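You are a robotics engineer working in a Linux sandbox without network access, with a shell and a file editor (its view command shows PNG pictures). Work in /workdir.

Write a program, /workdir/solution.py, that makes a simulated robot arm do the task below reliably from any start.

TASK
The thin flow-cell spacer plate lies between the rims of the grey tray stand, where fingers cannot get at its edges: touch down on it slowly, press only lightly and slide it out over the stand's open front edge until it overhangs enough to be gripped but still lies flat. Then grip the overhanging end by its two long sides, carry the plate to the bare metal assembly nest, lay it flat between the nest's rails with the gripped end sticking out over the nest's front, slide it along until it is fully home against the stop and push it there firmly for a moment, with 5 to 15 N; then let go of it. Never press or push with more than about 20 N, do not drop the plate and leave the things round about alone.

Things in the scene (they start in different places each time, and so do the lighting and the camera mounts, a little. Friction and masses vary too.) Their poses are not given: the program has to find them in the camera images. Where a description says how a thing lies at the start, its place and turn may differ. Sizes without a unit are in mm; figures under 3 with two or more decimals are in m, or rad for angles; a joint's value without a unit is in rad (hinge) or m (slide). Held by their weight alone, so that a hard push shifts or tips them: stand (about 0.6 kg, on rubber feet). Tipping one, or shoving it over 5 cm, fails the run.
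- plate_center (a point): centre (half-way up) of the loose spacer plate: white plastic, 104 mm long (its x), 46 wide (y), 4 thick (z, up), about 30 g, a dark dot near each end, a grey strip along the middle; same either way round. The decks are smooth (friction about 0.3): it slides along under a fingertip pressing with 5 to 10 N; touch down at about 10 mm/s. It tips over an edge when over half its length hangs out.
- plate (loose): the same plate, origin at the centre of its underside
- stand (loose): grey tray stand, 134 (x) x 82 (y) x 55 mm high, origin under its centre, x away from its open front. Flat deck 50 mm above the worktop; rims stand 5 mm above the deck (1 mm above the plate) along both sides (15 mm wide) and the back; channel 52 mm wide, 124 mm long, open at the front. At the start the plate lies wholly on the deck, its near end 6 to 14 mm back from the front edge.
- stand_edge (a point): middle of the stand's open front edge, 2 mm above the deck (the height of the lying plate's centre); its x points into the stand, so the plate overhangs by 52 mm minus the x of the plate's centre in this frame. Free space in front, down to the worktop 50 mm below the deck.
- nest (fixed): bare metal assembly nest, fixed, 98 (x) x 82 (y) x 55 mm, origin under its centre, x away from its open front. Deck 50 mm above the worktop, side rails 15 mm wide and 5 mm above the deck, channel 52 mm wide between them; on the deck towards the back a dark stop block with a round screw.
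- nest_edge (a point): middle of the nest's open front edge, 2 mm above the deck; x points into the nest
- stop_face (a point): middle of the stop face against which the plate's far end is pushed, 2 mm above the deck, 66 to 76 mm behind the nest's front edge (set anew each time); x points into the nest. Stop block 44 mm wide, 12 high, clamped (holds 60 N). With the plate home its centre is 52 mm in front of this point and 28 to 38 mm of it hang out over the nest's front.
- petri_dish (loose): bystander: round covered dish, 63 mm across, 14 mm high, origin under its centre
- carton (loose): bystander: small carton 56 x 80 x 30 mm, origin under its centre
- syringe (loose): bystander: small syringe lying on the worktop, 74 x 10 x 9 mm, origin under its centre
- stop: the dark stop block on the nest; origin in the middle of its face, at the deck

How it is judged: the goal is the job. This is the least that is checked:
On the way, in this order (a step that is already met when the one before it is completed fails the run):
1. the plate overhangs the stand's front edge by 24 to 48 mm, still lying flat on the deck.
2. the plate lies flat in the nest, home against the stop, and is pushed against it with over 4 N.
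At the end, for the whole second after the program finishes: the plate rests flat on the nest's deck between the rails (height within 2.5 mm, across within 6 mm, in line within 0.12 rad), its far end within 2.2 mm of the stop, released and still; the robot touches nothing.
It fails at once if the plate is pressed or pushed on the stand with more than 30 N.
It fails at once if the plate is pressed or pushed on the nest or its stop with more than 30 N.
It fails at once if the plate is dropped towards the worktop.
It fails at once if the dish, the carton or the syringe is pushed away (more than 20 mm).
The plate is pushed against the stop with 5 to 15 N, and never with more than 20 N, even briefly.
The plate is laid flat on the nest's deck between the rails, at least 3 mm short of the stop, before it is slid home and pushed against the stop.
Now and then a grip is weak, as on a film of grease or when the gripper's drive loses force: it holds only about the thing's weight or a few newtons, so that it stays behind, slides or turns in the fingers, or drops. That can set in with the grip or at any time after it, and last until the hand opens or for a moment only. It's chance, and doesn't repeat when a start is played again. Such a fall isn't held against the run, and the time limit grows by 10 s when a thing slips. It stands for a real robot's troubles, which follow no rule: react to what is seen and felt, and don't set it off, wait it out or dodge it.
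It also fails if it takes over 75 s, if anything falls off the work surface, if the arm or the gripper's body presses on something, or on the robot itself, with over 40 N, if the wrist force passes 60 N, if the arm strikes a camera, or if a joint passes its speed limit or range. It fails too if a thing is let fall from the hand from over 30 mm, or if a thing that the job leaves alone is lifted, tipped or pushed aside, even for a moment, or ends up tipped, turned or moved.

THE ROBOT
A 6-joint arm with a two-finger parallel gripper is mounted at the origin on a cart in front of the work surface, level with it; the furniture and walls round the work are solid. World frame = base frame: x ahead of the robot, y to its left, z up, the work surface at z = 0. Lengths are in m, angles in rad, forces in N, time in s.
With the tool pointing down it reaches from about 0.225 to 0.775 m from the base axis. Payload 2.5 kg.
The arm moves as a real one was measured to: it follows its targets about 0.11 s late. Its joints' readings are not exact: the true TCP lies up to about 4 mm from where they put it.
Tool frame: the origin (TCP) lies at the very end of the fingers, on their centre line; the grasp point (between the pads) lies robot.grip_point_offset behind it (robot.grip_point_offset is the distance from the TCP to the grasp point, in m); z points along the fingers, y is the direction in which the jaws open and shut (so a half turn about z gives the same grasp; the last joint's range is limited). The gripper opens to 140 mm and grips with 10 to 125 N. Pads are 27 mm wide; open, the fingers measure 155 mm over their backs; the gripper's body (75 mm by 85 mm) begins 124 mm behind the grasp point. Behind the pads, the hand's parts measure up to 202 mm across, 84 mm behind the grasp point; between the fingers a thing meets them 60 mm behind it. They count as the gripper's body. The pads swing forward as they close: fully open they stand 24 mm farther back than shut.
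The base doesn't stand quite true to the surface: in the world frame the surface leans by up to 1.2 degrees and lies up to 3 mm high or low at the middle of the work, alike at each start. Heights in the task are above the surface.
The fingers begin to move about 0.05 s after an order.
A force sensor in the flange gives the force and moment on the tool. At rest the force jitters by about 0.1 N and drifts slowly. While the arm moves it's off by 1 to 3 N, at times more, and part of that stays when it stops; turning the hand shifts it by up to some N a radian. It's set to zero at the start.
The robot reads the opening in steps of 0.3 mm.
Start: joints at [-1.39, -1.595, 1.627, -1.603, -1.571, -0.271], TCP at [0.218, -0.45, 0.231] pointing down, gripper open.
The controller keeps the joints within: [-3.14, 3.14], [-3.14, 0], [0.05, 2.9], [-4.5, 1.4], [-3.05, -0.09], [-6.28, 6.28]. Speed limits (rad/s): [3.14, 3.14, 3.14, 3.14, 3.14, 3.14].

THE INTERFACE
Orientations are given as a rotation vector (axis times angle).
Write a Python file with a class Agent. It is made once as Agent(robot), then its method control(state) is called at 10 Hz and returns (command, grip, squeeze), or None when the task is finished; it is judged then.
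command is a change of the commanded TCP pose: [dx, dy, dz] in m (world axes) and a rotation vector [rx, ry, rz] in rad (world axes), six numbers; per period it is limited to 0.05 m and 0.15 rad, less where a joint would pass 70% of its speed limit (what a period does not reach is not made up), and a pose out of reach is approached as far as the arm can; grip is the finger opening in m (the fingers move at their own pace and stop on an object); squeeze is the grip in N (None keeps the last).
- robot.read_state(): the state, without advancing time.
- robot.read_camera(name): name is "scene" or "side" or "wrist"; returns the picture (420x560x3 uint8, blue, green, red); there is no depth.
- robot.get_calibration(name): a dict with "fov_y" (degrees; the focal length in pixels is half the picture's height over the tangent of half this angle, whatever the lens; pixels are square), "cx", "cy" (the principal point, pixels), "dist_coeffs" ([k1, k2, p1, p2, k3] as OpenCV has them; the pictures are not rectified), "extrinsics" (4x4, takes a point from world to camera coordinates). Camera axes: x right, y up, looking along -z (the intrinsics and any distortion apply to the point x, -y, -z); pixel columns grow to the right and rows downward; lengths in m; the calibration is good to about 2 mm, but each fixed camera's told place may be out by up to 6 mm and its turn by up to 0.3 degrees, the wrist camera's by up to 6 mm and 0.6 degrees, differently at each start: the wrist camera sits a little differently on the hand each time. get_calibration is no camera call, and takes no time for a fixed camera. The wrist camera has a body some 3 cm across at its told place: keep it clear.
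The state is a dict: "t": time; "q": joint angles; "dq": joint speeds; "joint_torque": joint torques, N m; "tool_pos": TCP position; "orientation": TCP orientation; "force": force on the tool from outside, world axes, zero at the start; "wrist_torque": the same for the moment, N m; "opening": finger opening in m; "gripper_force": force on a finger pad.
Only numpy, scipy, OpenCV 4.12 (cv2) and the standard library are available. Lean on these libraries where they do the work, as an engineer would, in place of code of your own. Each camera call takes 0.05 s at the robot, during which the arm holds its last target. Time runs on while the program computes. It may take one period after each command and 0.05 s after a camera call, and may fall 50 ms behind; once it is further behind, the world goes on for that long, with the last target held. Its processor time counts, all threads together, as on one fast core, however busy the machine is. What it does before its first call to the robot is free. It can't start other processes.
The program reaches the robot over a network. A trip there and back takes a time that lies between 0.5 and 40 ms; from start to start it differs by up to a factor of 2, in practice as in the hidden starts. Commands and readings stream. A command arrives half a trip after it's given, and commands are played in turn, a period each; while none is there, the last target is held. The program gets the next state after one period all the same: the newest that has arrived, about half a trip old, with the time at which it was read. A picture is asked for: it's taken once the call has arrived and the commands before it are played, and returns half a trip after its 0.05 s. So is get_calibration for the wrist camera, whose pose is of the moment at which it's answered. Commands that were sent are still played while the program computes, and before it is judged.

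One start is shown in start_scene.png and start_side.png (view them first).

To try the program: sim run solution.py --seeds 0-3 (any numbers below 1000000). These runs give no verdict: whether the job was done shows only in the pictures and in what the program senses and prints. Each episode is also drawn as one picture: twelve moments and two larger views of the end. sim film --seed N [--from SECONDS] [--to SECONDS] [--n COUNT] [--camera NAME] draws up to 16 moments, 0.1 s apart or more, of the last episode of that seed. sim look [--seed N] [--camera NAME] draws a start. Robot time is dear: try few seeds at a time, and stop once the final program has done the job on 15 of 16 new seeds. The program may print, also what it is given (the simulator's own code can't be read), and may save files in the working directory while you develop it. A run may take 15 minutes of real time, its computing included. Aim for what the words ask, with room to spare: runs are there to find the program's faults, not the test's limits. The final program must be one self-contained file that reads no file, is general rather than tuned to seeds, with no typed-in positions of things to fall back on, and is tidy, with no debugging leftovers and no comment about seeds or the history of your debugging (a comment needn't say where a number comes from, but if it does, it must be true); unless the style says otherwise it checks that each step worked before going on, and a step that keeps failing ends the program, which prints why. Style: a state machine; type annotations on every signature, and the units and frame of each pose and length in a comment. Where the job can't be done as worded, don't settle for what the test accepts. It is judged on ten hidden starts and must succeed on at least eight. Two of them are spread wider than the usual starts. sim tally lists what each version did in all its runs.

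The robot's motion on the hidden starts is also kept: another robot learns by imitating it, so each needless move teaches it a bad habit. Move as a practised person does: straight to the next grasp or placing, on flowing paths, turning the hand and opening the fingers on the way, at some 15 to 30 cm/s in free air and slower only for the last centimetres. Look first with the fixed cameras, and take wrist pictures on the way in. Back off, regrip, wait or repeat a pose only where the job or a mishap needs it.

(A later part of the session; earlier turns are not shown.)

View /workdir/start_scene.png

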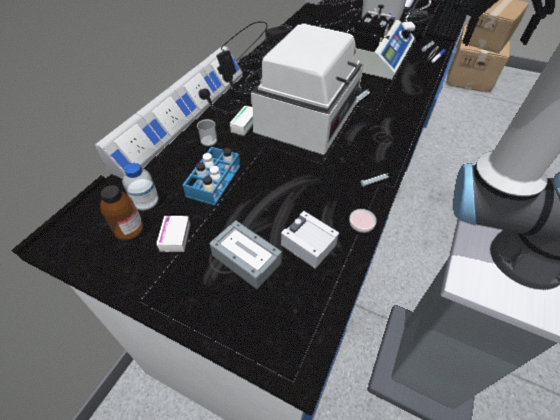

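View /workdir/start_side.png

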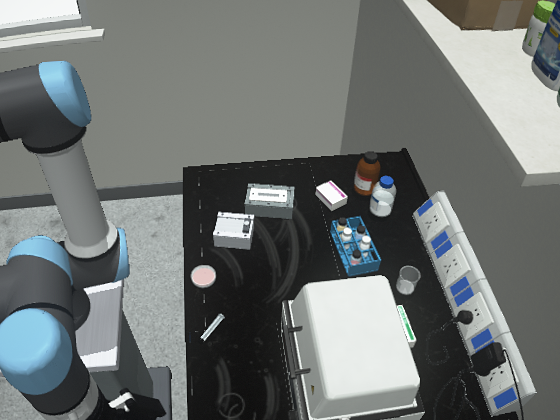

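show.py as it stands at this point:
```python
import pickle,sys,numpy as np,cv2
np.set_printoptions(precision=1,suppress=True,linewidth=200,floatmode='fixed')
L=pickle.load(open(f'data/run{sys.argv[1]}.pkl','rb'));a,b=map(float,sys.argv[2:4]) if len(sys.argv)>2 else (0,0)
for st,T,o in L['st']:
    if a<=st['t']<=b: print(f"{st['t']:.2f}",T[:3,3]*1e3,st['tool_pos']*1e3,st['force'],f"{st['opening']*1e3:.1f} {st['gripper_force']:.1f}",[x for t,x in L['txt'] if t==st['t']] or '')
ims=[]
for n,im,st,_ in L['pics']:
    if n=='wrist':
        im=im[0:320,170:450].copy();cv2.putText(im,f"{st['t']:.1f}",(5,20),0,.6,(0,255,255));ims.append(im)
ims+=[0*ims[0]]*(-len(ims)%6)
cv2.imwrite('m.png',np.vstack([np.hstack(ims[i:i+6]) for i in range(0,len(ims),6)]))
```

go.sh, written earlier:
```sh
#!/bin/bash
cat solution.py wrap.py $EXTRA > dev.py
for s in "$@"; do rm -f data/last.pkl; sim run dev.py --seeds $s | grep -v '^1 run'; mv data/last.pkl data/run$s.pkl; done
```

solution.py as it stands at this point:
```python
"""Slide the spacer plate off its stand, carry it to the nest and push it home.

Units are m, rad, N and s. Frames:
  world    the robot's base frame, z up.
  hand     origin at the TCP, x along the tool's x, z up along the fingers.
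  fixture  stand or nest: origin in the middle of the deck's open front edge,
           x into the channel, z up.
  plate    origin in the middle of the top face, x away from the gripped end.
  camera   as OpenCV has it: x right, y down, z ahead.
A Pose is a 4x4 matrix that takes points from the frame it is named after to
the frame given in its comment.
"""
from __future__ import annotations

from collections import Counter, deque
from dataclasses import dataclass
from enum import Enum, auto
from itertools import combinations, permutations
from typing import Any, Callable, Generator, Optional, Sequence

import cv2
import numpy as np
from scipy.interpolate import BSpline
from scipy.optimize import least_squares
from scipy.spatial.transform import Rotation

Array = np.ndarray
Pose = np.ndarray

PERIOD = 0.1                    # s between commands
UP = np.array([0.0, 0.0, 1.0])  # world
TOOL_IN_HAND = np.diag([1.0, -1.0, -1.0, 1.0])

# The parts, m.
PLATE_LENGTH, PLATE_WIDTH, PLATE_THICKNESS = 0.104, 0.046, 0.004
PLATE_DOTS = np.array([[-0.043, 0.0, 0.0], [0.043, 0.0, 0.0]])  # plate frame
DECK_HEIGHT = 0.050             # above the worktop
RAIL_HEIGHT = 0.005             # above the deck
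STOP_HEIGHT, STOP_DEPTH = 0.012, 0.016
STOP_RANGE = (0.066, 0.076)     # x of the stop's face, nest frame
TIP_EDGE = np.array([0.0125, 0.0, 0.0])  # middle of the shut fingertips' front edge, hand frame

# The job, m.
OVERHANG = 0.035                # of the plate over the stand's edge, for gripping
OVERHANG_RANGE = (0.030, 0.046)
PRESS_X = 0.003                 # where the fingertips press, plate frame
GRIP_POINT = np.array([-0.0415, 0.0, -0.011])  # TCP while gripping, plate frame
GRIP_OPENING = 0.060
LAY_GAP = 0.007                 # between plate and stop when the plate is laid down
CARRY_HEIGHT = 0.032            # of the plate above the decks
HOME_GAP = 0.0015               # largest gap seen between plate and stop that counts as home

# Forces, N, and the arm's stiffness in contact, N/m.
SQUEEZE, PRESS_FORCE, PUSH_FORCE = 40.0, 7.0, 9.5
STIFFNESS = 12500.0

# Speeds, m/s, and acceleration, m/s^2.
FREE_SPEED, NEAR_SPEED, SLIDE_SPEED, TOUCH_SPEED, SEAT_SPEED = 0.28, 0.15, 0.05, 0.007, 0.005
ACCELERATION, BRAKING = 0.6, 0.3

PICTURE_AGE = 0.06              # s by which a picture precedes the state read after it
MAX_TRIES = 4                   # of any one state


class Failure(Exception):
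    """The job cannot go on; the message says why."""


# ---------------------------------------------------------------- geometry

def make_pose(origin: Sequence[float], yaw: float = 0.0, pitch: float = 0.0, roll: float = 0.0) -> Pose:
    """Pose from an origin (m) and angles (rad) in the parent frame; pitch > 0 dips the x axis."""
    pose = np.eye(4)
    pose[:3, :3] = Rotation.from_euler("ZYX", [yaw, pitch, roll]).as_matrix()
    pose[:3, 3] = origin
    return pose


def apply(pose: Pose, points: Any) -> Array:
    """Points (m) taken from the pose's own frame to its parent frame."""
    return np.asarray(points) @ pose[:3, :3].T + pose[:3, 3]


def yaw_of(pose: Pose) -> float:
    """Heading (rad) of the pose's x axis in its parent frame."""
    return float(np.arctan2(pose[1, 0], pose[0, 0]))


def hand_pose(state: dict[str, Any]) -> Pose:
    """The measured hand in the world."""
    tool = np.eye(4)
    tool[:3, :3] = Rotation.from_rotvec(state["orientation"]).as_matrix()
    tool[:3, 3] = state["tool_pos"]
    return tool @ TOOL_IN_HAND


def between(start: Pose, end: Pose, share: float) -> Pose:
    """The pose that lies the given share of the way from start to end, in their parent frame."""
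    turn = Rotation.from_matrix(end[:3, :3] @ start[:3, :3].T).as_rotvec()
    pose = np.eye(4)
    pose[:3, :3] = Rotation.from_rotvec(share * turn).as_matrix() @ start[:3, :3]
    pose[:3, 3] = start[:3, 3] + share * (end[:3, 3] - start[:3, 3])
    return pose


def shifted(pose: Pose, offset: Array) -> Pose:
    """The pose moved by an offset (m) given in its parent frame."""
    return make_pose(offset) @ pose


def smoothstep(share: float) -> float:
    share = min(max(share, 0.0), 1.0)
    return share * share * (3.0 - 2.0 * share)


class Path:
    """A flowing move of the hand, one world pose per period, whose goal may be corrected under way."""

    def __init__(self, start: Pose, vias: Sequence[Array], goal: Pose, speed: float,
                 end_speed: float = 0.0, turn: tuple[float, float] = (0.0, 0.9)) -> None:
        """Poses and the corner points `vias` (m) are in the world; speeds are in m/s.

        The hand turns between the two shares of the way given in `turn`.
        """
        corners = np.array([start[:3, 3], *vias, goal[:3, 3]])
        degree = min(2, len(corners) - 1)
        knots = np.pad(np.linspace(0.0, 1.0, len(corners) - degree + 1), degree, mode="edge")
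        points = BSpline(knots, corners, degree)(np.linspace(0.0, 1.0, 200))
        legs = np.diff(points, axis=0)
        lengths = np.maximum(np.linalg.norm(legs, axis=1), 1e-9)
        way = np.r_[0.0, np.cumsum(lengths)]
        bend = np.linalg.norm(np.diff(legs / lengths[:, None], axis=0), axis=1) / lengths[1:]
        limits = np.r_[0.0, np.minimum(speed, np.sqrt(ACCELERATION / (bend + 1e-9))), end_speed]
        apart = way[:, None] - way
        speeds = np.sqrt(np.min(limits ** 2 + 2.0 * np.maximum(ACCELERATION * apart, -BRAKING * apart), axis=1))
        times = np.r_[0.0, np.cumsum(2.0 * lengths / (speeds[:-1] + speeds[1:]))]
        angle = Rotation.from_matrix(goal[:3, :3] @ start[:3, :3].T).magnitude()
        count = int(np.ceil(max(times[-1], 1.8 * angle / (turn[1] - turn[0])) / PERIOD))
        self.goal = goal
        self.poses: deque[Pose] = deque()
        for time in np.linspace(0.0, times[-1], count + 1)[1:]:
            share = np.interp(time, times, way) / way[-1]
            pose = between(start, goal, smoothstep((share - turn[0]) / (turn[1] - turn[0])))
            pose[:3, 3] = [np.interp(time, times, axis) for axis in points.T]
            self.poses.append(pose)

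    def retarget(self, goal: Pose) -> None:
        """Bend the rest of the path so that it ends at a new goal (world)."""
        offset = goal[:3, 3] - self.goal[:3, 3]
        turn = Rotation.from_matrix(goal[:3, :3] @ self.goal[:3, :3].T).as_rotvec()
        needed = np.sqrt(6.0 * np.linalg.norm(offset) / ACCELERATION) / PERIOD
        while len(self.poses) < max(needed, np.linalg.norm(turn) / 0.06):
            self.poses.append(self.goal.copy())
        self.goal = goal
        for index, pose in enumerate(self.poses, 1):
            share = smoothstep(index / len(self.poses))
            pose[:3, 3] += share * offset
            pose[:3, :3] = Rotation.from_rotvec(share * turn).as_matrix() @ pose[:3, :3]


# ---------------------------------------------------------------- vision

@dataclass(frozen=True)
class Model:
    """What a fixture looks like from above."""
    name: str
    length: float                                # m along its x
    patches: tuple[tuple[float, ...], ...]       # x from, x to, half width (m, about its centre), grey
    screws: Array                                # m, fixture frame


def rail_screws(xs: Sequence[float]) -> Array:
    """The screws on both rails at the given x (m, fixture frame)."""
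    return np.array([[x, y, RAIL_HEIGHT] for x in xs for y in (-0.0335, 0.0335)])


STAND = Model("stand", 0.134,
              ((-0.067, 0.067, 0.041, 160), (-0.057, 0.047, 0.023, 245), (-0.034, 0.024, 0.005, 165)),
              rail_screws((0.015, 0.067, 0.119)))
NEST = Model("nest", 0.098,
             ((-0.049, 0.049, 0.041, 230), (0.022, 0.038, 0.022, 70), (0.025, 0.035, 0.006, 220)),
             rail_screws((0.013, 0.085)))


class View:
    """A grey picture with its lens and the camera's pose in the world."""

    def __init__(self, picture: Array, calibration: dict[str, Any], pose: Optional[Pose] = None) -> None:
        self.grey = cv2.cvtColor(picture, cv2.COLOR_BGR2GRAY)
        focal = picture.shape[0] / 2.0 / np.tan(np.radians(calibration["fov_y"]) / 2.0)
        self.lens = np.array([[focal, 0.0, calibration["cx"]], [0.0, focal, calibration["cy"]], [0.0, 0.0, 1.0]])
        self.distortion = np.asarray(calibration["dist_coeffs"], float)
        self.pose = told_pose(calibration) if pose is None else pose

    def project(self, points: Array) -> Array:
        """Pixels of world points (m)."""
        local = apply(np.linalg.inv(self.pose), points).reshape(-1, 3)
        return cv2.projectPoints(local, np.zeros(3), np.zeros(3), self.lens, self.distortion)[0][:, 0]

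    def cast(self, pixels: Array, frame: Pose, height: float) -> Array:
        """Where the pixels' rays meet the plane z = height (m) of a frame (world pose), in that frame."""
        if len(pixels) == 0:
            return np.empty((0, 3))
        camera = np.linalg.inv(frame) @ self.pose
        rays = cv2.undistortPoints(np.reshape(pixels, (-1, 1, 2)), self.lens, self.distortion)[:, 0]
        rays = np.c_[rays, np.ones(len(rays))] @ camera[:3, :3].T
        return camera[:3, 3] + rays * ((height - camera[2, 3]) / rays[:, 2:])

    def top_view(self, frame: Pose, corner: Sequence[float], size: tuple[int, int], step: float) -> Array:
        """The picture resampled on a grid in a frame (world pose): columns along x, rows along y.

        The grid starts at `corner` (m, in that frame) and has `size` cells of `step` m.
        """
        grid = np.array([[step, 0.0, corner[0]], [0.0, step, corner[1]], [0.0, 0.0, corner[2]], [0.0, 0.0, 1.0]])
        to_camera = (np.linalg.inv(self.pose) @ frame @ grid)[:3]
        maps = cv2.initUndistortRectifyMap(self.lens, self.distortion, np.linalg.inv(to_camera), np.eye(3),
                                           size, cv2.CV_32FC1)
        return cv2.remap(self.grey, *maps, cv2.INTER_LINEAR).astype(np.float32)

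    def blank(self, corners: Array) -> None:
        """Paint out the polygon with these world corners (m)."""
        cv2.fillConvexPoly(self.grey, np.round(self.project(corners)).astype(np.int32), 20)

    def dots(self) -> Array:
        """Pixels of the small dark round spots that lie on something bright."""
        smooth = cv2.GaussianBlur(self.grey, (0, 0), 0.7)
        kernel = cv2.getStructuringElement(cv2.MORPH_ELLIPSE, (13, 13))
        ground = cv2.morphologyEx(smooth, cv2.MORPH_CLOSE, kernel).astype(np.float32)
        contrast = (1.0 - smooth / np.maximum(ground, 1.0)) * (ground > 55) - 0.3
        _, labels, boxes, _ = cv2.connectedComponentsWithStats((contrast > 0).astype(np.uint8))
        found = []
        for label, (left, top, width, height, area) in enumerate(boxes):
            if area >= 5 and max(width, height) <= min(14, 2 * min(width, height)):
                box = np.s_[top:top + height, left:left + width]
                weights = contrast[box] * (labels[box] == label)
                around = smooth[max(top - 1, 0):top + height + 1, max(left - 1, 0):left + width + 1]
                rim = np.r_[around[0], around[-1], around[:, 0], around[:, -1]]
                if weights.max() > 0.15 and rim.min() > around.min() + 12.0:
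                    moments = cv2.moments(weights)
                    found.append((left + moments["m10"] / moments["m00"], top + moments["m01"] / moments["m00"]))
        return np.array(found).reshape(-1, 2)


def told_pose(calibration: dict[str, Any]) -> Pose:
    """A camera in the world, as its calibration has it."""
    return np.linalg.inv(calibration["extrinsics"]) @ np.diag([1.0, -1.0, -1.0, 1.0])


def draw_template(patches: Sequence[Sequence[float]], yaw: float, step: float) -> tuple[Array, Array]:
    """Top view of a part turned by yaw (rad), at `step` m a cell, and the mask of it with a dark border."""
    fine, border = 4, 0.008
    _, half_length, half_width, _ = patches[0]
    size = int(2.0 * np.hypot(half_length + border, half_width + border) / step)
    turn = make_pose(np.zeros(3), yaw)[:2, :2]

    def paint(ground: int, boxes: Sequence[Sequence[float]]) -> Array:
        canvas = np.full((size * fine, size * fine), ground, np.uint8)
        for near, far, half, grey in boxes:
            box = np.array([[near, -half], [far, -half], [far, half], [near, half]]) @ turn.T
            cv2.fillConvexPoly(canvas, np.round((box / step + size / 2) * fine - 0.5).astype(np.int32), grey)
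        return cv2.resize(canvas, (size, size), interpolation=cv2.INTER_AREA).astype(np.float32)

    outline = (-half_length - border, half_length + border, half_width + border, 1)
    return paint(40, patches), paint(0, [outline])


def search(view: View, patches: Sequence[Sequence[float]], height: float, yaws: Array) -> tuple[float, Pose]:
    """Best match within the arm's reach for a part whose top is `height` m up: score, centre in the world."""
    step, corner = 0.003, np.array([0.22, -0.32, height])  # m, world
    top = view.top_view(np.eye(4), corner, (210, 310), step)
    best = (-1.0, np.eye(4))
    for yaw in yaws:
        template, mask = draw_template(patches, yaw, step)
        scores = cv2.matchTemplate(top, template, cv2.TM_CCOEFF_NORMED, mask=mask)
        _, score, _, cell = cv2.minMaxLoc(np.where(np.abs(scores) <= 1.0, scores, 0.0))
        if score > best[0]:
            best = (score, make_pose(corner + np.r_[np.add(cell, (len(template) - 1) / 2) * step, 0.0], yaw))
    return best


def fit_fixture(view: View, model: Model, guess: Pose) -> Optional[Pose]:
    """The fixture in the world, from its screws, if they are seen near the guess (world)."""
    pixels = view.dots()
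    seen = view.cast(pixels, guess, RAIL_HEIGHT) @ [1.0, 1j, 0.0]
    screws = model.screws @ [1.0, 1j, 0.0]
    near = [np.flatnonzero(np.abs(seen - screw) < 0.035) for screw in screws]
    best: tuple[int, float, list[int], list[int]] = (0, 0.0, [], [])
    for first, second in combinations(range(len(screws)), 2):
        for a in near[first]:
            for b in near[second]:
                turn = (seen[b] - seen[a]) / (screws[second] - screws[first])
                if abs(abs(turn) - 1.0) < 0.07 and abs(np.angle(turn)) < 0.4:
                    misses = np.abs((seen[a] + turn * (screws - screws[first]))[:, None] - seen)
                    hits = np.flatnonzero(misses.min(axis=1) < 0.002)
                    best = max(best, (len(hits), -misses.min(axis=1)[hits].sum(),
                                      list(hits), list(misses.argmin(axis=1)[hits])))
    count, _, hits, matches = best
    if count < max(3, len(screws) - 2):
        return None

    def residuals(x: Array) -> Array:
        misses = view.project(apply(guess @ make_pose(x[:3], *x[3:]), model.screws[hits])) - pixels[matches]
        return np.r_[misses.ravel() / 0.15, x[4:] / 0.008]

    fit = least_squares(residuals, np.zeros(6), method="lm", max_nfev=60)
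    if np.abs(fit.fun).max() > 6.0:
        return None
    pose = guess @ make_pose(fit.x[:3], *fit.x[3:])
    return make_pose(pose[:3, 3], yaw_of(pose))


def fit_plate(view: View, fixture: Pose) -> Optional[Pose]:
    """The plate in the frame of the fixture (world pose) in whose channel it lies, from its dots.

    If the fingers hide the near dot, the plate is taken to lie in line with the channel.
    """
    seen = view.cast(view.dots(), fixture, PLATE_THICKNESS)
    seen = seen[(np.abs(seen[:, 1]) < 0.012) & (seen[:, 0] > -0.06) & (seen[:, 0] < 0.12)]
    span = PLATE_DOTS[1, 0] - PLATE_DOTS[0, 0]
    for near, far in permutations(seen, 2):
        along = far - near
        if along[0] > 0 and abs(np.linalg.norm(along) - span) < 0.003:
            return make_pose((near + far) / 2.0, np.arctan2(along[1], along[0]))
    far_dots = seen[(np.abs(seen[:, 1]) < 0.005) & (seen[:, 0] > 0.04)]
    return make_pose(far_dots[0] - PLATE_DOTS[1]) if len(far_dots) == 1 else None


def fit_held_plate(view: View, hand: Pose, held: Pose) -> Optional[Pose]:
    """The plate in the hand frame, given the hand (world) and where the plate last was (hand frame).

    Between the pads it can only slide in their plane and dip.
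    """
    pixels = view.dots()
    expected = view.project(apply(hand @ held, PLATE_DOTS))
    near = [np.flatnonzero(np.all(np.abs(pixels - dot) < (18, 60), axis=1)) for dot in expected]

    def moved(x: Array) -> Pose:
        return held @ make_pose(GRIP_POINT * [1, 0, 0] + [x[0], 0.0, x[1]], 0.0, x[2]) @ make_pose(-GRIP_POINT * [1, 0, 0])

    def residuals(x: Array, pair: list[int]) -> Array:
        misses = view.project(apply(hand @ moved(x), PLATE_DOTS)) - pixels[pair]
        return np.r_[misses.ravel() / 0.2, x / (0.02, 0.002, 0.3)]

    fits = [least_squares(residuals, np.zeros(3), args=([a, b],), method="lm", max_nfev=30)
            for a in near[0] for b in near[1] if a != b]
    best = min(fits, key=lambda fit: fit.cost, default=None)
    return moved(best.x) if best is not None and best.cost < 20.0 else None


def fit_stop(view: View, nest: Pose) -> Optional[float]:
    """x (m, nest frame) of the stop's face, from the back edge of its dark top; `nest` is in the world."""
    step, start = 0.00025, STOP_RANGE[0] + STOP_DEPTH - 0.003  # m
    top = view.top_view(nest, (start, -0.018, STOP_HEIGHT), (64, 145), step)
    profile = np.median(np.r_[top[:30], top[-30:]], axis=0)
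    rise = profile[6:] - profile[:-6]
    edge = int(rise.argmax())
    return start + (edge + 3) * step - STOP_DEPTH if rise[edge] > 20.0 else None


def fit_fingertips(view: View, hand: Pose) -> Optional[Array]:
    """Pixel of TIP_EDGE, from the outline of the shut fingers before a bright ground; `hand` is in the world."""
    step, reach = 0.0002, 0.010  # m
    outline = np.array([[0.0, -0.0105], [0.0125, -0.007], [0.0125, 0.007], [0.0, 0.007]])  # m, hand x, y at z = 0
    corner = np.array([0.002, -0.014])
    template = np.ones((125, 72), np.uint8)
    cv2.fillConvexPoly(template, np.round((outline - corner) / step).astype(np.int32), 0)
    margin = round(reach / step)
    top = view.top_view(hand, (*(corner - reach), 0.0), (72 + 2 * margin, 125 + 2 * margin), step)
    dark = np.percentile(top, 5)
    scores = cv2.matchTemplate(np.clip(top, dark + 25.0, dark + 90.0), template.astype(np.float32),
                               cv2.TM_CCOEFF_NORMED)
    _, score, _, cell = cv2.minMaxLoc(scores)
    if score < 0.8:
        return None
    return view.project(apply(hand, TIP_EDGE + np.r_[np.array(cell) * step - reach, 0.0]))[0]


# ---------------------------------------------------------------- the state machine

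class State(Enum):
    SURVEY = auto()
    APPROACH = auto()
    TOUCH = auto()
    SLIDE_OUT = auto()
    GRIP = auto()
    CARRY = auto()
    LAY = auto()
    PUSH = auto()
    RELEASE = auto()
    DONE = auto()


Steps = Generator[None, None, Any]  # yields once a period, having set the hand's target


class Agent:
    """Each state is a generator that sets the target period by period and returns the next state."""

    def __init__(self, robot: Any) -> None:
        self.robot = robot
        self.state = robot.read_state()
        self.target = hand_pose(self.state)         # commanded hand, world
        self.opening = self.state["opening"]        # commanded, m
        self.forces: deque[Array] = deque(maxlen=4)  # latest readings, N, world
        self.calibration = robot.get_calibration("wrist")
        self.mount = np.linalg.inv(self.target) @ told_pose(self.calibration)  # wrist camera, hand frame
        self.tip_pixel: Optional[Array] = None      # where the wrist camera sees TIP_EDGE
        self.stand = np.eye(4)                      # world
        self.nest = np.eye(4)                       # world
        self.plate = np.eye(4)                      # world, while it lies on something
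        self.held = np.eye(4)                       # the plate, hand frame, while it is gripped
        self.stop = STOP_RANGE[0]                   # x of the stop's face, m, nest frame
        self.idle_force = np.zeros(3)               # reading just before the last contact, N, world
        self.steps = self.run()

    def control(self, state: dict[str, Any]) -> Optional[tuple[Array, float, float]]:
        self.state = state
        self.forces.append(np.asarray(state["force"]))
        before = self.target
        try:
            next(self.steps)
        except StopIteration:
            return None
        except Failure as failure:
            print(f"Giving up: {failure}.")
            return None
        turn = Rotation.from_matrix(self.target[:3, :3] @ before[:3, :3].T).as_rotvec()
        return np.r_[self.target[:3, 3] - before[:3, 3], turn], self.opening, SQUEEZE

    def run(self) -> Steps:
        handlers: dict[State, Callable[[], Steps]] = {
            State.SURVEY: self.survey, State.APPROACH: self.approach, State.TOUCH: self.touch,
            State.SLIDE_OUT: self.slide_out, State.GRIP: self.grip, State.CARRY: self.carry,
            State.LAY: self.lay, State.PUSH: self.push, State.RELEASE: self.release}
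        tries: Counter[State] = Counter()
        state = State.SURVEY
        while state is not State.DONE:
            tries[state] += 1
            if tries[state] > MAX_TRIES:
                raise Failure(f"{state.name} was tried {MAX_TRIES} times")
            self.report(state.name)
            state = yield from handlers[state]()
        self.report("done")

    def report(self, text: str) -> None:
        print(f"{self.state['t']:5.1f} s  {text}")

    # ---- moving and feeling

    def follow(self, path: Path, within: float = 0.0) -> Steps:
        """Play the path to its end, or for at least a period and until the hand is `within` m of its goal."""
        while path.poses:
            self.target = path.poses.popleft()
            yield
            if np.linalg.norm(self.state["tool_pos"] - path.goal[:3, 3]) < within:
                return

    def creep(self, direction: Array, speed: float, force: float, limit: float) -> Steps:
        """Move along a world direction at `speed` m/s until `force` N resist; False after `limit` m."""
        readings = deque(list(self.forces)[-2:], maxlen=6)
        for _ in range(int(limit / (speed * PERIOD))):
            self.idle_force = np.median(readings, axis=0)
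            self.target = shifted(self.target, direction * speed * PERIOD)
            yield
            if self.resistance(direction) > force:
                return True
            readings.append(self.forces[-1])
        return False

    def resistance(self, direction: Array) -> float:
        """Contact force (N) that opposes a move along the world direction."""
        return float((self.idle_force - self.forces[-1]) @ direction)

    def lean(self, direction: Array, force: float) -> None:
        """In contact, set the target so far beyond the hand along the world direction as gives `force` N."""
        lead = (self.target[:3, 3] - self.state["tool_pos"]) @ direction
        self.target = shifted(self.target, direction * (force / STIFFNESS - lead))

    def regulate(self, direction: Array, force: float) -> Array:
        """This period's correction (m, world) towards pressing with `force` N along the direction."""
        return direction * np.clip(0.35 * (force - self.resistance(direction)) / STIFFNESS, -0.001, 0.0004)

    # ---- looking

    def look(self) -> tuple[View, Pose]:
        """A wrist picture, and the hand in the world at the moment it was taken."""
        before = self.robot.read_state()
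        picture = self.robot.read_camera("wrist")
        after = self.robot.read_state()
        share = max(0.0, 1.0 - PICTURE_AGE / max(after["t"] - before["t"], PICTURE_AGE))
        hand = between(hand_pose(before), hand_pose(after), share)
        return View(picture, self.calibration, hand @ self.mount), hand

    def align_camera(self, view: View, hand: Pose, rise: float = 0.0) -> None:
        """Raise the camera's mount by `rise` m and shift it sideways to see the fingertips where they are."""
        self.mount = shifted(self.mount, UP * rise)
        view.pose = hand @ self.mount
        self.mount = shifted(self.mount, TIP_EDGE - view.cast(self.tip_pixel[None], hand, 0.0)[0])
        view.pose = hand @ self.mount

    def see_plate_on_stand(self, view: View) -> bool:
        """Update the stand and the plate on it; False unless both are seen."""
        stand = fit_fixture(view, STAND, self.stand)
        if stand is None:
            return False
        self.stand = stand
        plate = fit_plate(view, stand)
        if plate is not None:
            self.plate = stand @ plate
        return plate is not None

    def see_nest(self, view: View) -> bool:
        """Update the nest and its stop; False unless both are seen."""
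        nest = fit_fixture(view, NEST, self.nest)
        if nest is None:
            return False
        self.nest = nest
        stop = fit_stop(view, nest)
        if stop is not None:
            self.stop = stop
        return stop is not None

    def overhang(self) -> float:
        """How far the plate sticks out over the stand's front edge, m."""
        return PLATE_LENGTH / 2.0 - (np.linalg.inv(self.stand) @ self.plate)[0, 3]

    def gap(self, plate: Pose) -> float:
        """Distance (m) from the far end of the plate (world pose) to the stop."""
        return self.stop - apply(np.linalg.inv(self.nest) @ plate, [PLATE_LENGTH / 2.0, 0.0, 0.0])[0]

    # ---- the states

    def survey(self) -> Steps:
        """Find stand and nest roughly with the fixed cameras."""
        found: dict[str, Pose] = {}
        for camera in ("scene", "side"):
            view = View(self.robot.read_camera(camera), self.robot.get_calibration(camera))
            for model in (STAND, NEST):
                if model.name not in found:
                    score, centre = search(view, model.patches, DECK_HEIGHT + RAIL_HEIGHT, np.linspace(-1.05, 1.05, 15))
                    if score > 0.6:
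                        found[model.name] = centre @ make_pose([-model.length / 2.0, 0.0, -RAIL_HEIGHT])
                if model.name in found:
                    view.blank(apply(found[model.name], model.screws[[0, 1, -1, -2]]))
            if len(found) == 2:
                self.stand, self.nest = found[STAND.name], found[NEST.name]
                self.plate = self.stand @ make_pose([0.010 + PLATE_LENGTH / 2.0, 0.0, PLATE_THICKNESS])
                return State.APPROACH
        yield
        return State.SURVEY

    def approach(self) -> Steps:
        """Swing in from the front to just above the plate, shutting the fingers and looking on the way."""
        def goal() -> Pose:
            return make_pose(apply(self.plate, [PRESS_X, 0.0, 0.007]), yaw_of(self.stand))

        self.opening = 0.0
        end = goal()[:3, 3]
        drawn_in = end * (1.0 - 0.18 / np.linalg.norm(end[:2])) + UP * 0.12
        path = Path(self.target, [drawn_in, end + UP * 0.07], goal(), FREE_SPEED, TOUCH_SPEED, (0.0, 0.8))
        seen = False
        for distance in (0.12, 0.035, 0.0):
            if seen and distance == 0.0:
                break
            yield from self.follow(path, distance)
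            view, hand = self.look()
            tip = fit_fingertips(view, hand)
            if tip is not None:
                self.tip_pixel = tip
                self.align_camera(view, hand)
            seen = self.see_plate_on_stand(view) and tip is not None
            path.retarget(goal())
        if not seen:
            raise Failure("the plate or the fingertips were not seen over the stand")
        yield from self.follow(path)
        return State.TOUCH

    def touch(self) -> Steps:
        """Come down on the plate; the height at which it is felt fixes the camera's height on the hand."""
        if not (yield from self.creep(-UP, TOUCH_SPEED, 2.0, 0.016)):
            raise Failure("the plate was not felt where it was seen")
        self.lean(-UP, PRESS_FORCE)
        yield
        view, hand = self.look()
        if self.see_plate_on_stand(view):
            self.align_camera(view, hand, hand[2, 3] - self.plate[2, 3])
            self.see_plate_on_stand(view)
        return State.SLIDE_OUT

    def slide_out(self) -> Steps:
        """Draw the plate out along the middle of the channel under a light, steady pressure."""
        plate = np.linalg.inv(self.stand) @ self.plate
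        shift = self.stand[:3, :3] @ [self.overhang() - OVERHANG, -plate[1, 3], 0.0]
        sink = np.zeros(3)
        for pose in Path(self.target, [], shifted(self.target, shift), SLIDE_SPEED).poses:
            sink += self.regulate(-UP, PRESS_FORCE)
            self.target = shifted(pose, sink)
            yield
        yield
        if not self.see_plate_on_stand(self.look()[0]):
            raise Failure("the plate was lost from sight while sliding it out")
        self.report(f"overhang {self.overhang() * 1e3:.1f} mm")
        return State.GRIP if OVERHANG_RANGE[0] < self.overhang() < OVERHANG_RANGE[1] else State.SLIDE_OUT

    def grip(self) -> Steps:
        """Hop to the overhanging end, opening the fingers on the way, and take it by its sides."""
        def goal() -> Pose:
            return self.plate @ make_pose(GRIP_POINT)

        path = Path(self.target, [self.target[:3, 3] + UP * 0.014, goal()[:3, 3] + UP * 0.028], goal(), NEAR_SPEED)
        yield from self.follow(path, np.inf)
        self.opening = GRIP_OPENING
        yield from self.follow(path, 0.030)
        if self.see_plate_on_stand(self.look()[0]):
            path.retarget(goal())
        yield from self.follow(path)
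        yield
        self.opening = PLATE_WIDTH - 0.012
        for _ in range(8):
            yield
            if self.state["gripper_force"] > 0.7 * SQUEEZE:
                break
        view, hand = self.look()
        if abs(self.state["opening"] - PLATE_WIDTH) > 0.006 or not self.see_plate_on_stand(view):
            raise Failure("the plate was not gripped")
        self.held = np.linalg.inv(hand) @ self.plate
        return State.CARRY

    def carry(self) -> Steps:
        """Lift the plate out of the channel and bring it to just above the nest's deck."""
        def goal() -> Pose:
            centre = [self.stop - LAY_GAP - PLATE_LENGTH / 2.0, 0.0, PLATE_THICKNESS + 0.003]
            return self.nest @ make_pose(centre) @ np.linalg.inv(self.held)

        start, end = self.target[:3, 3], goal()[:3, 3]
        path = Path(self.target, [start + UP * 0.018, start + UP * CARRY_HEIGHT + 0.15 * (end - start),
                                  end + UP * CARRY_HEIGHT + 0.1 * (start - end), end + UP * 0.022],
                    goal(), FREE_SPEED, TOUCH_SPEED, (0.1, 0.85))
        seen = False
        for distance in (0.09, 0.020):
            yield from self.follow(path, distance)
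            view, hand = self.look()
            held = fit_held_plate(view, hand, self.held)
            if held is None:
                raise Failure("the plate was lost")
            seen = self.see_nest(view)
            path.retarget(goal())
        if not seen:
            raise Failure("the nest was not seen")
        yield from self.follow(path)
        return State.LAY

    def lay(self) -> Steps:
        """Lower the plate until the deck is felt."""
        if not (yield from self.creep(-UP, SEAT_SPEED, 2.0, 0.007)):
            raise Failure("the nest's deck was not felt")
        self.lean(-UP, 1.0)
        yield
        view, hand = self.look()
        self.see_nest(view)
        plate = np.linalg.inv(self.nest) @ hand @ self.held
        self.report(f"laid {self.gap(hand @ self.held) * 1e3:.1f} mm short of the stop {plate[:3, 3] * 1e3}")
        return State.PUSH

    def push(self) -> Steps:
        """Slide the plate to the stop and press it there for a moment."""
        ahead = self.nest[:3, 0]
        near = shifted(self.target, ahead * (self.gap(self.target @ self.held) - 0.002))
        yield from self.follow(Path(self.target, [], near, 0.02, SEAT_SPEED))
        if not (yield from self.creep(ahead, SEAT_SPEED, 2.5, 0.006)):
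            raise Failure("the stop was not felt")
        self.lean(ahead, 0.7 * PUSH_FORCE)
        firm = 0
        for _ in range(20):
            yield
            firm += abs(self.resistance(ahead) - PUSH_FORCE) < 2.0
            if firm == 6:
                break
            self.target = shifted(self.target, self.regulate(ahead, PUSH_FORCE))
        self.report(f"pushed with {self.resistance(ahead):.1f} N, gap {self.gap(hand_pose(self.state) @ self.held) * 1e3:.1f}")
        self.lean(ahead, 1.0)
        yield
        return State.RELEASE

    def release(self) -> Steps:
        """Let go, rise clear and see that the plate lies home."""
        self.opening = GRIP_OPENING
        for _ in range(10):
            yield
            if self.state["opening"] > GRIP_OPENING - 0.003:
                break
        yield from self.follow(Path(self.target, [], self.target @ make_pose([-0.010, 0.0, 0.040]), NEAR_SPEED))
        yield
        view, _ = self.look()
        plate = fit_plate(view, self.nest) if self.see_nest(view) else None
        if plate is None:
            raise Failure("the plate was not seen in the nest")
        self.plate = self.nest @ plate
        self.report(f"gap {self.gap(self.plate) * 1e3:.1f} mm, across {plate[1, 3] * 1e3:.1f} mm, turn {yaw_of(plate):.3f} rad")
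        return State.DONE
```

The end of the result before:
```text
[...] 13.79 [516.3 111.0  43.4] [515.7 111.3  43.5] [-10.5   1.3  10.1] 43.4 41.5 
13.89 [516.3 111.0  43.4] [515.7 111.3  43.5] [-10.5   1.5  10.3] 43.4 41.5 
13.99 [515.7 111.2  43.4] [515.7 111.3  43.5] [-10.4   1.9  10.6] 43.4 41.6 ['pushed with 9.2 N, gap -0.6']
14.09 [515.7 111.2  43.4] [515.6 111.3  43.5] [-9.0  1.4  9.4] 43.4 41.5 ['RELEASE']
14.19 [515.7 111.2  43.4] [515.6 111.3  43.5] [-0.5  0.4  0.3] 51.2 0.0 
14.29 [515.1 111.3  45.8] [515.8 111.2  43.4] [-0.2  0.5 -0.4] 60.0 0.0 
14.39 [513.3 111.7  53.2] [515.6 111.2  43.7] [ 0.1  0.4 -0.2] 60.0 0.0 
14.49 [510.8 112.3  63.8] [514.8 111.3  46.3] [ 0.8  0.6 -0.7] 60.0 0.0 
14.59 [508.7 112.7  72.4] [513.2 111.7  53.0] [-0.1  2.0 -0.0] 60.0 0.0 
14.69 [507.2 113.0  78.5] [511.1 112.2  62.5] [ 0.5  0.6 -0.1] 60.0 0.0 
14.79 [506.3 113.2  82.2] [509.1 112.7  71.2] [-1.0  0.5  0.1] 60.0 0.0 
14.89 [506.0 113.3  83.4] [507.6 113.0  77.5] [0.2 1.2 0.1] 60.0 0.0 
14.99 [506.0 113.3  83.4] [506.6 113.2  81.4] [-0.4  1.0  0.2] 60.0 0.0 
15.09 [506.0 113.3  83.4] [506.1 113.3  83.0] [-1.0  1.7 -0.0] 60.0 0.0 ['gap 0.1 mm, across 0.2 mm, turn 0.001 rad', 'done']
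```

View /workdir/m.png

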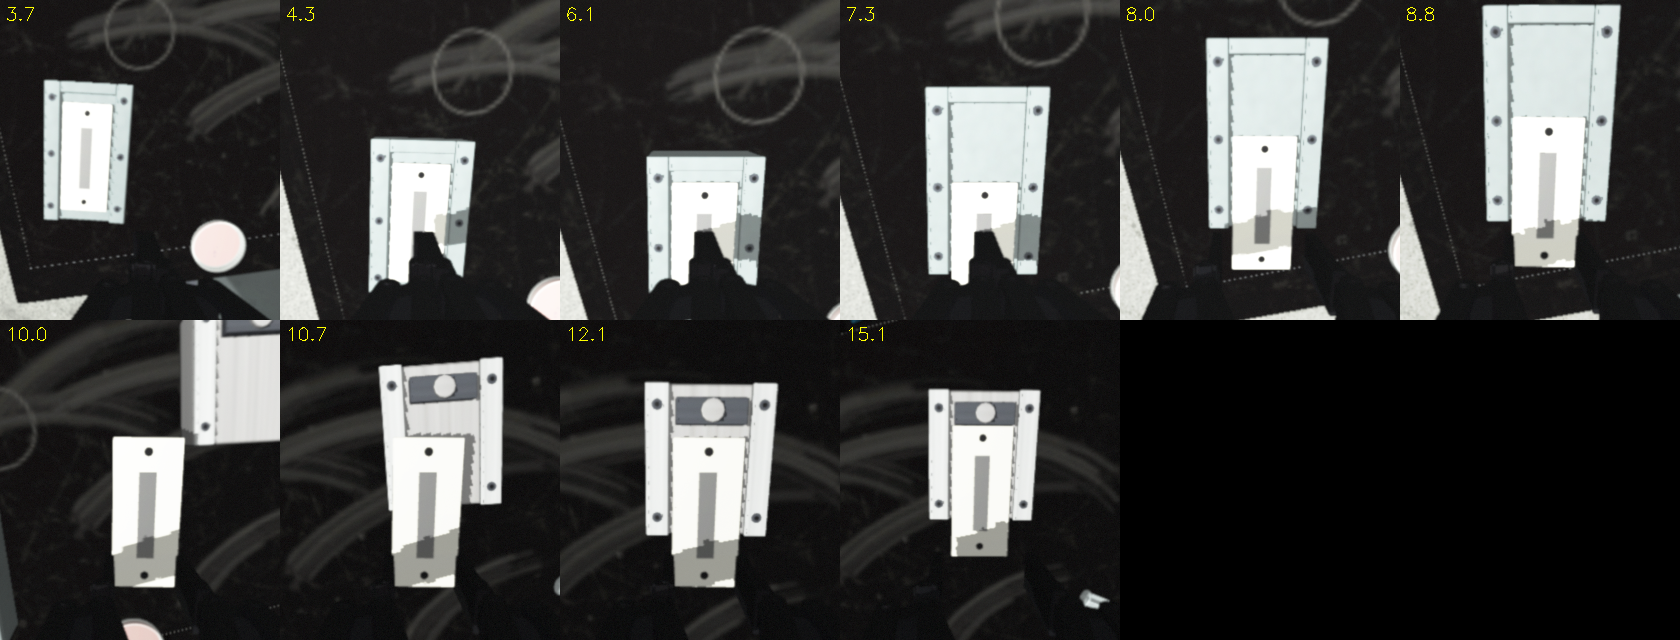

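```bash
cd /workdir; python3 - <<'E'
s=open('solution.py').read()
def rep(a,b,new,incl=False):
    global s
    i=s.index(a);j=s.index(b,i);s=s[:i]+new+s[j:]
rep('    def retarget(','\n\n# ------','''    def free_steps(self) -> int:
        """How many poses are left before the final stretch."""
        return sum(np.linalg.norm(pose[:3, 3] - self.goal[:3, 3]) > FINAL_STRETCH for pose in self.poses)

    def retarget(self, goal: Pose) -> None:
        """Bend the path towards a new goal (world), so that it is lined up before the final stretch."""
        offset = goal[:3, 3] - self.goal[:3, 3]
        turn = Rotation.from_matrix(goal[:3, :3] @ self.goal[:3, :3].T).as_rotvec()
        needed = max(np.sqrt(4.0 * np.linalg.norm(offset) / ACCELERATION), np.linalg.norm(turn) / 0.6) / PERIOD
        free = self.free_steps()
        level = self.poses[free - 1] if free else self.last
        for _ in range(int(needed) - free):
            self.poses.insert(free, level.copy())
        for index, pose in enumerate(self.poses, 1):
            share = smoothstep(index / max(free, int(needed), 1))
            pose[:3, 3] += share * offset
            pose[:3, :3] = Rotation.from_rotvec(share * turn).as_matrix() @ pose[:3, :3]
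        self.goal = goal

    def advance(self) -> Pose:
        """The hand (world) for the next period."""
        self.last = self.poses.popleft()
        return self.last
''')
s=s.replace("        self.goal = goal\n        self.poses: deque","        self.last, self.goal = start, goal\n        self.poses: deque")
s=s.replace("PICTURE_AGE =","FINAL_STRETCH = 0.007           # m at the end of a path along which the hand is no longer steered\nPICTURE_AGE =",1)
rep('    def follow(','    def resistance(','''    def follow(self, path: Path) -> Steps:
        """Play the path to its end."""
        while path.poses:
            self.target = path.advance()
            yield

    def close_in(self, path: Path, distance: float) -> Steps:
        """Play the path, short of its final stretch, until the hand is `distance` m from the goal."""
        while True:
            free = path.free_steps()
            if free:
                self.target = path.advance()
            yield
            if free <= 1 or np.linalg.norm(self.state["tool_pos"] - path.goal[:3, 3]) < distance:
                return

    def creep(self, direction: Array, speed: float, force: float, limit: float, bearing: float = 0.0) -> Steps:
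        """Move along a world direction at `speed` m/s until `force` N resist; False after `limit` m.

        If `bearing` is given, the hand meanwhile bears down with that many N.
        """
        readings = deque(self.forces, maxlen=6)
        for _ in range(int(limit / (speed * PERIOD))):
            self.idle_force += direction * ((np.median(readings, axis=0) - self.idle_force) @ direction)
            step = direction * speed * PERIOD + (self.regulate(-UP, bearing) if bearing else 0.0)
            self.target = shifted(self.target, step)
            yield
            if self.resistance(direction) > force:
                return True
            readings.append(self.forces[-1])
        return False

    def glide(self, shift: Array, speed: float, end_speed: float, bearing: float) -> Steps:
        """Move by `shift` (m, world) at `speed` m/s while bearing down with `bearing` N."""
        sink = np.zeros(3)
        for pose in Path(self.target, [], shifted(self.target, shift), speed, end_speed).poses:
            self.target = shifted(pose, sink)
            yield
            sink += self.regulate(-UP, bearing)

''')
s=s.replace("deque(maxlen=4)","deque(maxlen=2)")
s=s.replace("SQUEEZE, PRESS_FORCE, PUSH_FORCE = 40.0, 7.0, 9.5","SQUEEZE, PRESS_FORCE, REST_FORCE, PUSH_FORCE = 40.0, 7.0, 1.5, 9.5")
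rep('        for distance in (0.12, 0.035, 0.0)','            view, hand','''        for distance in (0.12, 0.035, 0.0, 0.0):
            if seen and distance == 0.0:
                break
            yield from self.close_in(path, distance)
''')
rep('        sink = np.zeros(3)\n        for pose in Path(self.target, [], shifted(self.target, shift), SLIDE_SPEED)','        yield\n        if not','        yield from self.glide(shift, SLIDE_SPEED, 0.0, PRESS_FORCE)\n')
s=s.replace("self.follow(path, np.inf)","self.close_in(path, np.inf)").replace("self.follow(path, 0.030)","self.close_in(path, 0.030)")
rep('        for distance in (0.09, 0.020)','            view, hand','''        for distance in (np.linalg.norm(end - start) - 0.01, 0.05, 0.025, 0.0, 0.0):
            if seen and distance == 0.0:
                break
            yield from self.close_in(path, distance)
''')
s=s.replace('''                raise Failure("the plate was lost")
''','''                raise Failure("the plate was lost")
            d = np.linalg.inv(self.held) @ held
            self.report(f"held {np.round(d[:3, 3] * 1e3, 1)} dip {-np.degrees(d[2, 0]):.1f}")
''')
s=s.replace("self.lean(-UP, 1.0)","self.lean(-UP, 0.0)")
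rep('        near = shifted(self.target, ahead','            raise Failure("the stop','''        yield from self.glide(ahead * (self.gap(self.target @ self.held) - 0.0015), 0.02, SEAT_SPEED, REST_FORCE)
        if not (yield from self.creep(ahead, SEAT_SPEED, 2.5, 0.006, REST_FORCE)):
''')
s=s.replace("self.regulate(ahead, PUSH_FORCE))","self.regulate(ahead, PUSH_FORCE) + self.regulate(-UP, REST_FORCE))")
open('solution.py','w').write(s)
E
./go.sh 0 1 3 4 5 6; python3 show.py 0 6 30
```

```text
seed 0: ran (15.62 s, 0.28 s of it while the program computed)
  peaks (forces smoothed over 0.04 s; joint_speed as a share of its limit): {'wrist_N': 10.95, 'joint_speed': 0.39}
  printed:
      0.0 s  SURVEY
      0.0 s  APPROACH
      4.3 s  TOUCH
      6.0 s  SLIDE_OUT
      7.3 s  overhang 33.6 mm
      7.3 s  GRIP
      8.8 s  CARRY
      9.3 s  held [-0.1 -0.  -5.2] dip 6.3
     10.1 s  held [-0.1  0.  -5.1] dip 6.3
     10.4 s  held [-0.1  0.  -5.1] dip 6.3
     10.8 s  LAY
     11.0 s  laid 7.2 mm short of the stop [7.06621392 0.54387307 7.48870567]
     11.0 s  PUSH
     13.2 s  pushed with 8.6 N, gap -0.7
     13.3 s  RELEASE
     14.3 s  gap -0.0 mm, across 0.7 mm, turn 0.005 rad
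     14.3 s  done
seed 0 drawn, picture: /workdir/pics/film_30_0.png
seed 1: ran (5.0 s, 0.28 s of it while the program computed)
  peaks (forces smoothed over 0.04 s; joint_speed as a share of its limit): {'wrist_N': 2.21, 'joint_speed': 0.23}
  printed:
      0.0 s  SURVEY
      0.0 s  APPROACH
    Giving up: the plate or the fingertips were not seen over the stand.
seed 1 drawn, picture: /workdir/pics/film_31_1.png
seed 3: ran (4.9 s, 0.28 s of it while the program computed)
  peaks (forces smoothed over 0.04 s; joint_speed as a share of its limit): {'wrist_N': 2.12, 'joint_speed': 0.25}
  printed:
      0.0 s  SURVEY
      0.0 s  APPROACH
    Giving up: the plate or the fingertips were not seen over the stand.
seed 3 drawn, picture: /workdir/pics/film_32_3.png
seed 4: ran (16.56 s, 0.3 s of it while the program computed)
  peaks (forces smoothed over 0.04 s; joint_speed as a share of its limit): {'wrist_N': 11.46, 'joint_speed': 0.28}
  printed:
      0.0 s  SURVEY
      0.0 s  APPROACH
      4.9 s  TOUCH
      5.8 s  SLIDE_OUT
      7.1 s  overhang 33.7 mm
      7.1 s  GRIP
      8.5 s  CARRY
      9.0 s  held [-0.2  0.  -0.7] dip -0.1
     10.3 s  held [-0.2  0.  -1.2] dip 0.6
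     10.7 s  held [-0.1  0.  -1.2] dip 0.6
     10.9 s  LAY
     11.8 s  laid 7.1 mm short of the stop [14.69479617  0.33009955  4.01769053]
     11.8 s  PUSH
     14.1 s  pushed with 8.5 N, gap -0.6
     14.2 s  RELEASE
     15.2 s  gap 0.2 mm, across 0.6 mm, turn 0.002 rad
     15.2 s  done
seed 4 drawn, picture: /workdir/pics/film_33_4.png
seed 5: ran (12.56 s, 0.26 s of it while the program computed)
  peaks (forces smoothed over 0.04 s; joint_speed as a share of its limit): {'wrist_N': 11.54, 'joint_speed': 0.28}
  printed:
      0.0 s  SURVEY
      0.0 s  APPROACH
      3.6 s  TOUCH
      4.7 s  SLIDE_OUT
      6.1 s  overhang 33.2 mm
      6.1 s  GRIP
      7.5 s  CARRY
      8.0 s  held [-0.2 -0.  -0.9] dip 0.1
      9.2 s  held [-0.2  0.  -1. ] dip 0.3
      9.5 s  held [-0.3 -0.   0.4] dip -1.3
      9.8 s  LAY
    Giving up: the nest's deck was not felt.
seed 5 drawn, picture: /workdir/pics/film_34_5.png
seed 6: ran (16.35 s, 0.28 s of it while the program computed)
  peaks (forces smoothed over 0.04 s; joint_speed as a share of its limit): {'wrist_N': 15.78, 'joint_speed': 0.28}
  printed:
      0.0 s  SURVEY
      0.0 s  APPROACH
      4.5 s  TOUCH
      6.6 s  SLIDE_OUT
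      7.7 s  overhang 33.8 mm
      7.7 s  GRIP
      9.2 s  CARRY
      9.7 s  held [-0.1 -0.  -0.8] dip 1.2
     10.5 s  held [-0.3 -0.  -7.3] dip 8.8
     11.0 s  held [-0.2  0.  -7.3] dip 8.9
     11.2 s  LAY
     11.8 s  laid 7.1 mm short of the stop [16.68112838  0.20762334  5.52187167]
     11.8 s  PUSH
     13.9 s  pushed with 8.2 N, gap -0.2
     14.0 s  RELEASE
     15.0 s  gap -0.3 mm, across 0.3 mm, turn 0.000 rad
     15.0 s  done
seed 6 drawn, picture: /workdir/pics/film_35_6.png
6.13 [549.4 194.3  53.3] [556.3 193.1  54.0] [-2.7 -1.8  3.7] 0.0 1.9 
6.23 [544.8 195.2  53.2] [554.2 193.4  53.9] [-2.7 -2.0  4.0] 0.0 2.1 
6.33 [540.3 196.0  53.2] [550.3 194.2  53.9] [-2.6 -1.4  4.7] 0.0 2.3 
6.43 [535.8 196.9  53.1] [545.9 195.0  53.9] [-2.8 -1.6  4.8] 0.0 2.5 
6.53 [531.3 197.7  53.1] [541.5 195.9  53.8] [-2.8 -2.2  5.4] 0.0 2.7 
6.63 [526.8 198.6  53.0] [537.0 196.8  53.8] [-2.5 -1.1  5.7] 0.0 2.9 
6.73 [522.3 199.5  53.0] [532.5 197.6  53.8] [-1.9 -1.5  5.8] 0.0 3.0 
6.83 [517.8 200.3  53.0] [528.1 198.5  53.8] [-2.3 -1.5  5.8] 0.0 3.1 
6.93 [513.3 201.2  52.9] [523.6 199.4  53.8] [-2.0 -1.1  6.9] 0.0 3.2 
7.03 [509.6 201.9  52.9] [519.1 200.2  53.7] [-1.5 -2.5  5.9] 0.0 3.3 
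7.13 [508.3 202.1  52.9] [514.7 201.1  53.7] [-2.6 -1.0  7.0] 0.0 3.3 
7.23 [508.3 202.1  52.9] [511.2 201.7  53.7] [-1.7 -0.5  6.1] 0.0 3.3 
7.33 [508.1 202.2  55.4] [509.7 202.1  53.8] [-1.7 -1.6  6.2] 0.0 3.5 ['overhang 33.6 mm', 'GRIP']
7.49 [505.4 202.8  61.7] [508.9 202.1  53.9] [-3.3 -0.9  0.9] 0.0 0.6 
7.59 [497.7 204.7  66.9] [507.7 202.2  55.8] [-3.7 -0.7 -1.4] 7.8 0.0 
7.69 [486.2 207.4  69.3] [504.8 202.9  61.0] [-3.8 -0.5 -0.2] 32.9 0.0 
7.79 [476.9 209.6  68.0] [497.7 204.7  65.9] [-3.6 -0.3  0.0] 57.6 0.0 
7.89 [470.5 211.1  62.5] [487.7 207.1  68.5] [-3.9 -0.4  0.7] 60.0 0.0 
7.99 [466.9 210.9  55.0] [478.5 209.4  67.5] [-5.7 -1.7  0.3] 60.0 0.0 
8.15 [466.0 211.1  48.9] [470.6 211.0  61.8] [-4.7 -1.0  0.8] 60.0 0.0 
8.25 [465.8 211.2  45.2] [467.7 211.0  55.8] [-5.2 -1.9  0.4] 60.0 0.0 
8.35 [465.8 211.2  44.0] [466.3 211.1  49.9] [-5.4 -2.1  0.7] 60.0 0.0 
8.45 [465.8 211.2  44.0] [465.9 211.1  46.0] [-5.2 -0.8  0.3] 60.0 0.0 
8.55 [465.8 211.2  44.0] [465.8 211.1  44.3] [-4.7 -0.8 -0.3] 60.0 0.0 
8.65 [465.8 211.2  44.0] [465.8 211.2  44.0] [-4.5 -1.3 -0.3] 52.2 0.0 
8.75 [465.9 211.1  46.9] [465.9 211.2  44.1] [-6.1 -1.2  3.3] 43.4 41.0 ['CARRY']
8.92 [466.2 209.4  55.3] [465.8 211.1  44.5] [-4.8 -1.1 -0.7] 43.4 40.7 
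9.02 [467.6 203.2  64.9] [465.7 210.8  47.4] [-5.4 -1.2 -1.1] 45.4 9.5 
9.12 [469.9 193.3  70.7] [466.2 208.8  54.7] [-5.4 -1.1 -0.9] 43.1 44.2 
9.22 [473.2 178.5  73.7] [467.7 203.1  63.4] [-5.5 -1.3 -0.8] 43.1 44.2 
9.32 [477.9 157.9  75.7] [470.0 193.4  69.6] [-4.8  0.1 -0.6] 43.1 44.2 ['held [-0.1 -0.  -5.2] dip 6.3']
9.48 [483.6 132.7  76.9] [473.8 176.2  73.8] [-5.1  0.6 -0.6] 43.1 44.2 
9.58 [488.8 109.5  77.4] [477.9 158.6  75.4] [-4.9 -0.2 -0.2] 43.1 44.2 
9.68 [493.5  89.0  77.5] [483.3 135.3  76.6] [-4.3 -1.8 -0.4] 43.1 44.2 
9.78 [497.5  71.3  77.3] [488.5 112.2  77.2] [-5.6 -2.0 -0.7] 43.1 44.2 
9.88 [500.8  56.5  76.8] [493.1  91.5  77.4] [-6.5 -3.0 -0.8] 43.1 44.2 
9.98 [503.6  44.4  75.9] [497.1  73.6  77.2] [-7.0 -1.8 -1.5] 43.1 44.2 
10.08 [506.4  36.4  74.4] [500.5  58.4  76.8] [-5.4 -1.4 -0.6] 43.1 44.2 ['held [-0.1  0.  -5.1] dip 6.3']
10.25 [509.7  32.3  70.4] [503.8  44.0  75.7] [-7.1 -1.8 -0.3] 43.1 44.2 
10.35 [512.3  30.6  61.4] [506.4  37.6  74.1] [-6.3 -3.5 -0.5] 43.1 44.2 
10.45 [513.0  30.3  54.8] [509.5  33.1  70.0] [-6.2 -1.6 -0.5] 43.1 44.2 ['held [-0.1  0.  -5.1] dip 6.3']
10.61 [513.1  30.0  49.8] [512.2  30.7  61.0] [-5.6 -3.1  0.1] 43.1 44.2 
10.71 [513.1  30.0  47.7] [512.8  30.3  55.5] [-5.7 -2.9  0.3] 43.1 44.2 
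10.81 [513.1  30.0  47.2] [513.0  30.1  50.7] [-6.6 -2.9  0.6] 43.1 44.2 ['LAY']
10.91 [513.1  30.0  48.3] [513.1  30.0  48.3] [-6.4 -2.3  2.7] 43.1 44.4 
11.01 [514.4  30.2  48.3] [513.2  30.0  47.7] [-7.1 -2.2  2.7] 43.1 44.4 ['laid 7.2 mm short of the stop [7.06621392 0.54387307 7.48870567]', 'PUSH']
11.17 [516.0  30.4  48.3] [513.5  30.1  48.4] [-7.7 -2.5  1.9] 43.1 44.4 
11.27 [517.6  30.5  48.3] [514.5  30.1  48.5] [-7.7 -2.6  1.9] 43.1 44.4 
11.37 [518.8  30.7  48.3] [516.0  30.3  48.5] [-8.0 -2.8  1.9] 43.1 44.4 
11.47 [519.3  30.8  48.3] [517.5  30.5  48.5] [-7.6 -2.7  1.2] 43.1 44.4 
11.57 [519.8  30.8  48.3] [518.7  30.6  48.5] [-7.1 -2.2  1.8] 43.1 44.4 
11.67 [520.3  30.9  48.3] [519.4  30.7  48.4] [-7.4 -2.8  2.2] 43.1 44.4 
11.77 [520.8  30.9  48.3] [519.9  30.8  48.4] [-7.1 -2.8  2.0] 43.1 44.4 
11.87 [521.3  31.0  48.3] [520.4  30.8  48.5] [-7.3 -2.8  2.0] 43.1 44.4 
11.97 [521.8  31.1  48.3] [520.8  30.9  48.4] [-8.8 -2.5  2.0] 43.1 44.4 
12.07 [521.4  31.0  48.3] [520.9  30.9  48.2] [-11.4  -3.4   2.4] 43.1 44.4 
12.17 [521.5  31.0  48.3] [520.9  31.0  48.1] [-13.2  -3.3   2.6] 43.1 44.5 
12.27 [521.6  31.0  48.3] [520.9  31.0  48.1] [-12.5  -3.5   2.6] 43.1 44.4 
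12.37 [521.8  31.1  48.3] [520.9  31.0  48.1] [-12.5  -3.1   2.7] 43.1 44.4 
12.47 [521.9  31.1  48.3] [520.9  31.0  48.1] [-13.5  -2.9   2.8] 43.1 44.5 
12.57 [521.9  31.1  48.4] [521.0  31.0  48.1] [-14.0  -3.0   2.6] 43.1 44.5 
12.67 [522.0  31.1  48.4] [521.0  31.0  48.1] [-14.9  -3.4   2.9] 43.1 44.5 
12.77 [522.0  31.1  48.4] [521.0  31.0  48.1] [-14.9  -3.4   3.0] 43.1 44.5 
12.87 [522.1  31.1  48.5] [521.0  31.0  48.1] [-15.4  -3.4   3.0] 43.1 44.5 
12.97 [522.1  31.1  48.5] [521.0  31.0  48.1] [-15.6  -3.5   3.2] 43.1 44.5 
13.07 [522.2  31.1  48.5] [521.0  31.0  48.1] [-15.4  -3.2   3.0] 43.1 44.5 
13.17 [521.1  31.0  48.5] [521.0  31.0  48.1] [-16.0  -3.1   3.2] 43.1 44.5 ['pushed with 8.6 N, gap -0.7']
13.27 [521.1  31.0  48.5] [521.0  31.0  48.1] [-14.3  -3.2   2.6] 43.1 44.5 ['RELEASE']
13.37 [521.1  31.0  48.5] [521.1  31.0  48.4] [-6.2 -2.4 -0.2] 50.9 0.0 
13.47 [520.5  30.9  51.0] [521.2  31.0  48.5] [-6.3 -2.0 -0.5] 60.0 0.0 
13.57 [518.7  30.7  58.3] [520.9  31.0  48.9] [-6.6 -2.3 -0.7] 60.0 0.0 
13.67 [516.0  30.3  68.9] [520.2  30.9  51.5] [-5.5 -2.4 -1.3] 60.0 0.0 
13.77 [513.9  30.1  77.5] [518.5  30.7  58.2] [-5.8 -2.4 -0.6] 60.0 0.0 
13.87 [512.4  29.9  83.6] [516.4  30.4  67.7] [-6.9 -2.0  0.2] 60.0 0.0 
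13.97 [511.5  29.8  87.3] [514.4  30.1  76.3] [-7.2 -2.3  0.9] 60.0 0.0 
14.07 [511.2  29.7  88.5] [512.8  29.9  82.6] [-6.0 -1.7  0.1] 60.0 0.0 
14.17 [511.2  29.7  88.5] [511.8  29.8  86.6] [-6.0 -1.9  0.4] 60.0 0.0 
14.27 [511.2  29.7  88.5] [511.4  29.7  88.2] [-6.6 -2.8 -0.1] 60.0 0.0 ['gap -0.0 mm, across 0.7 mm, turn 0.005 rad', 'done']
```

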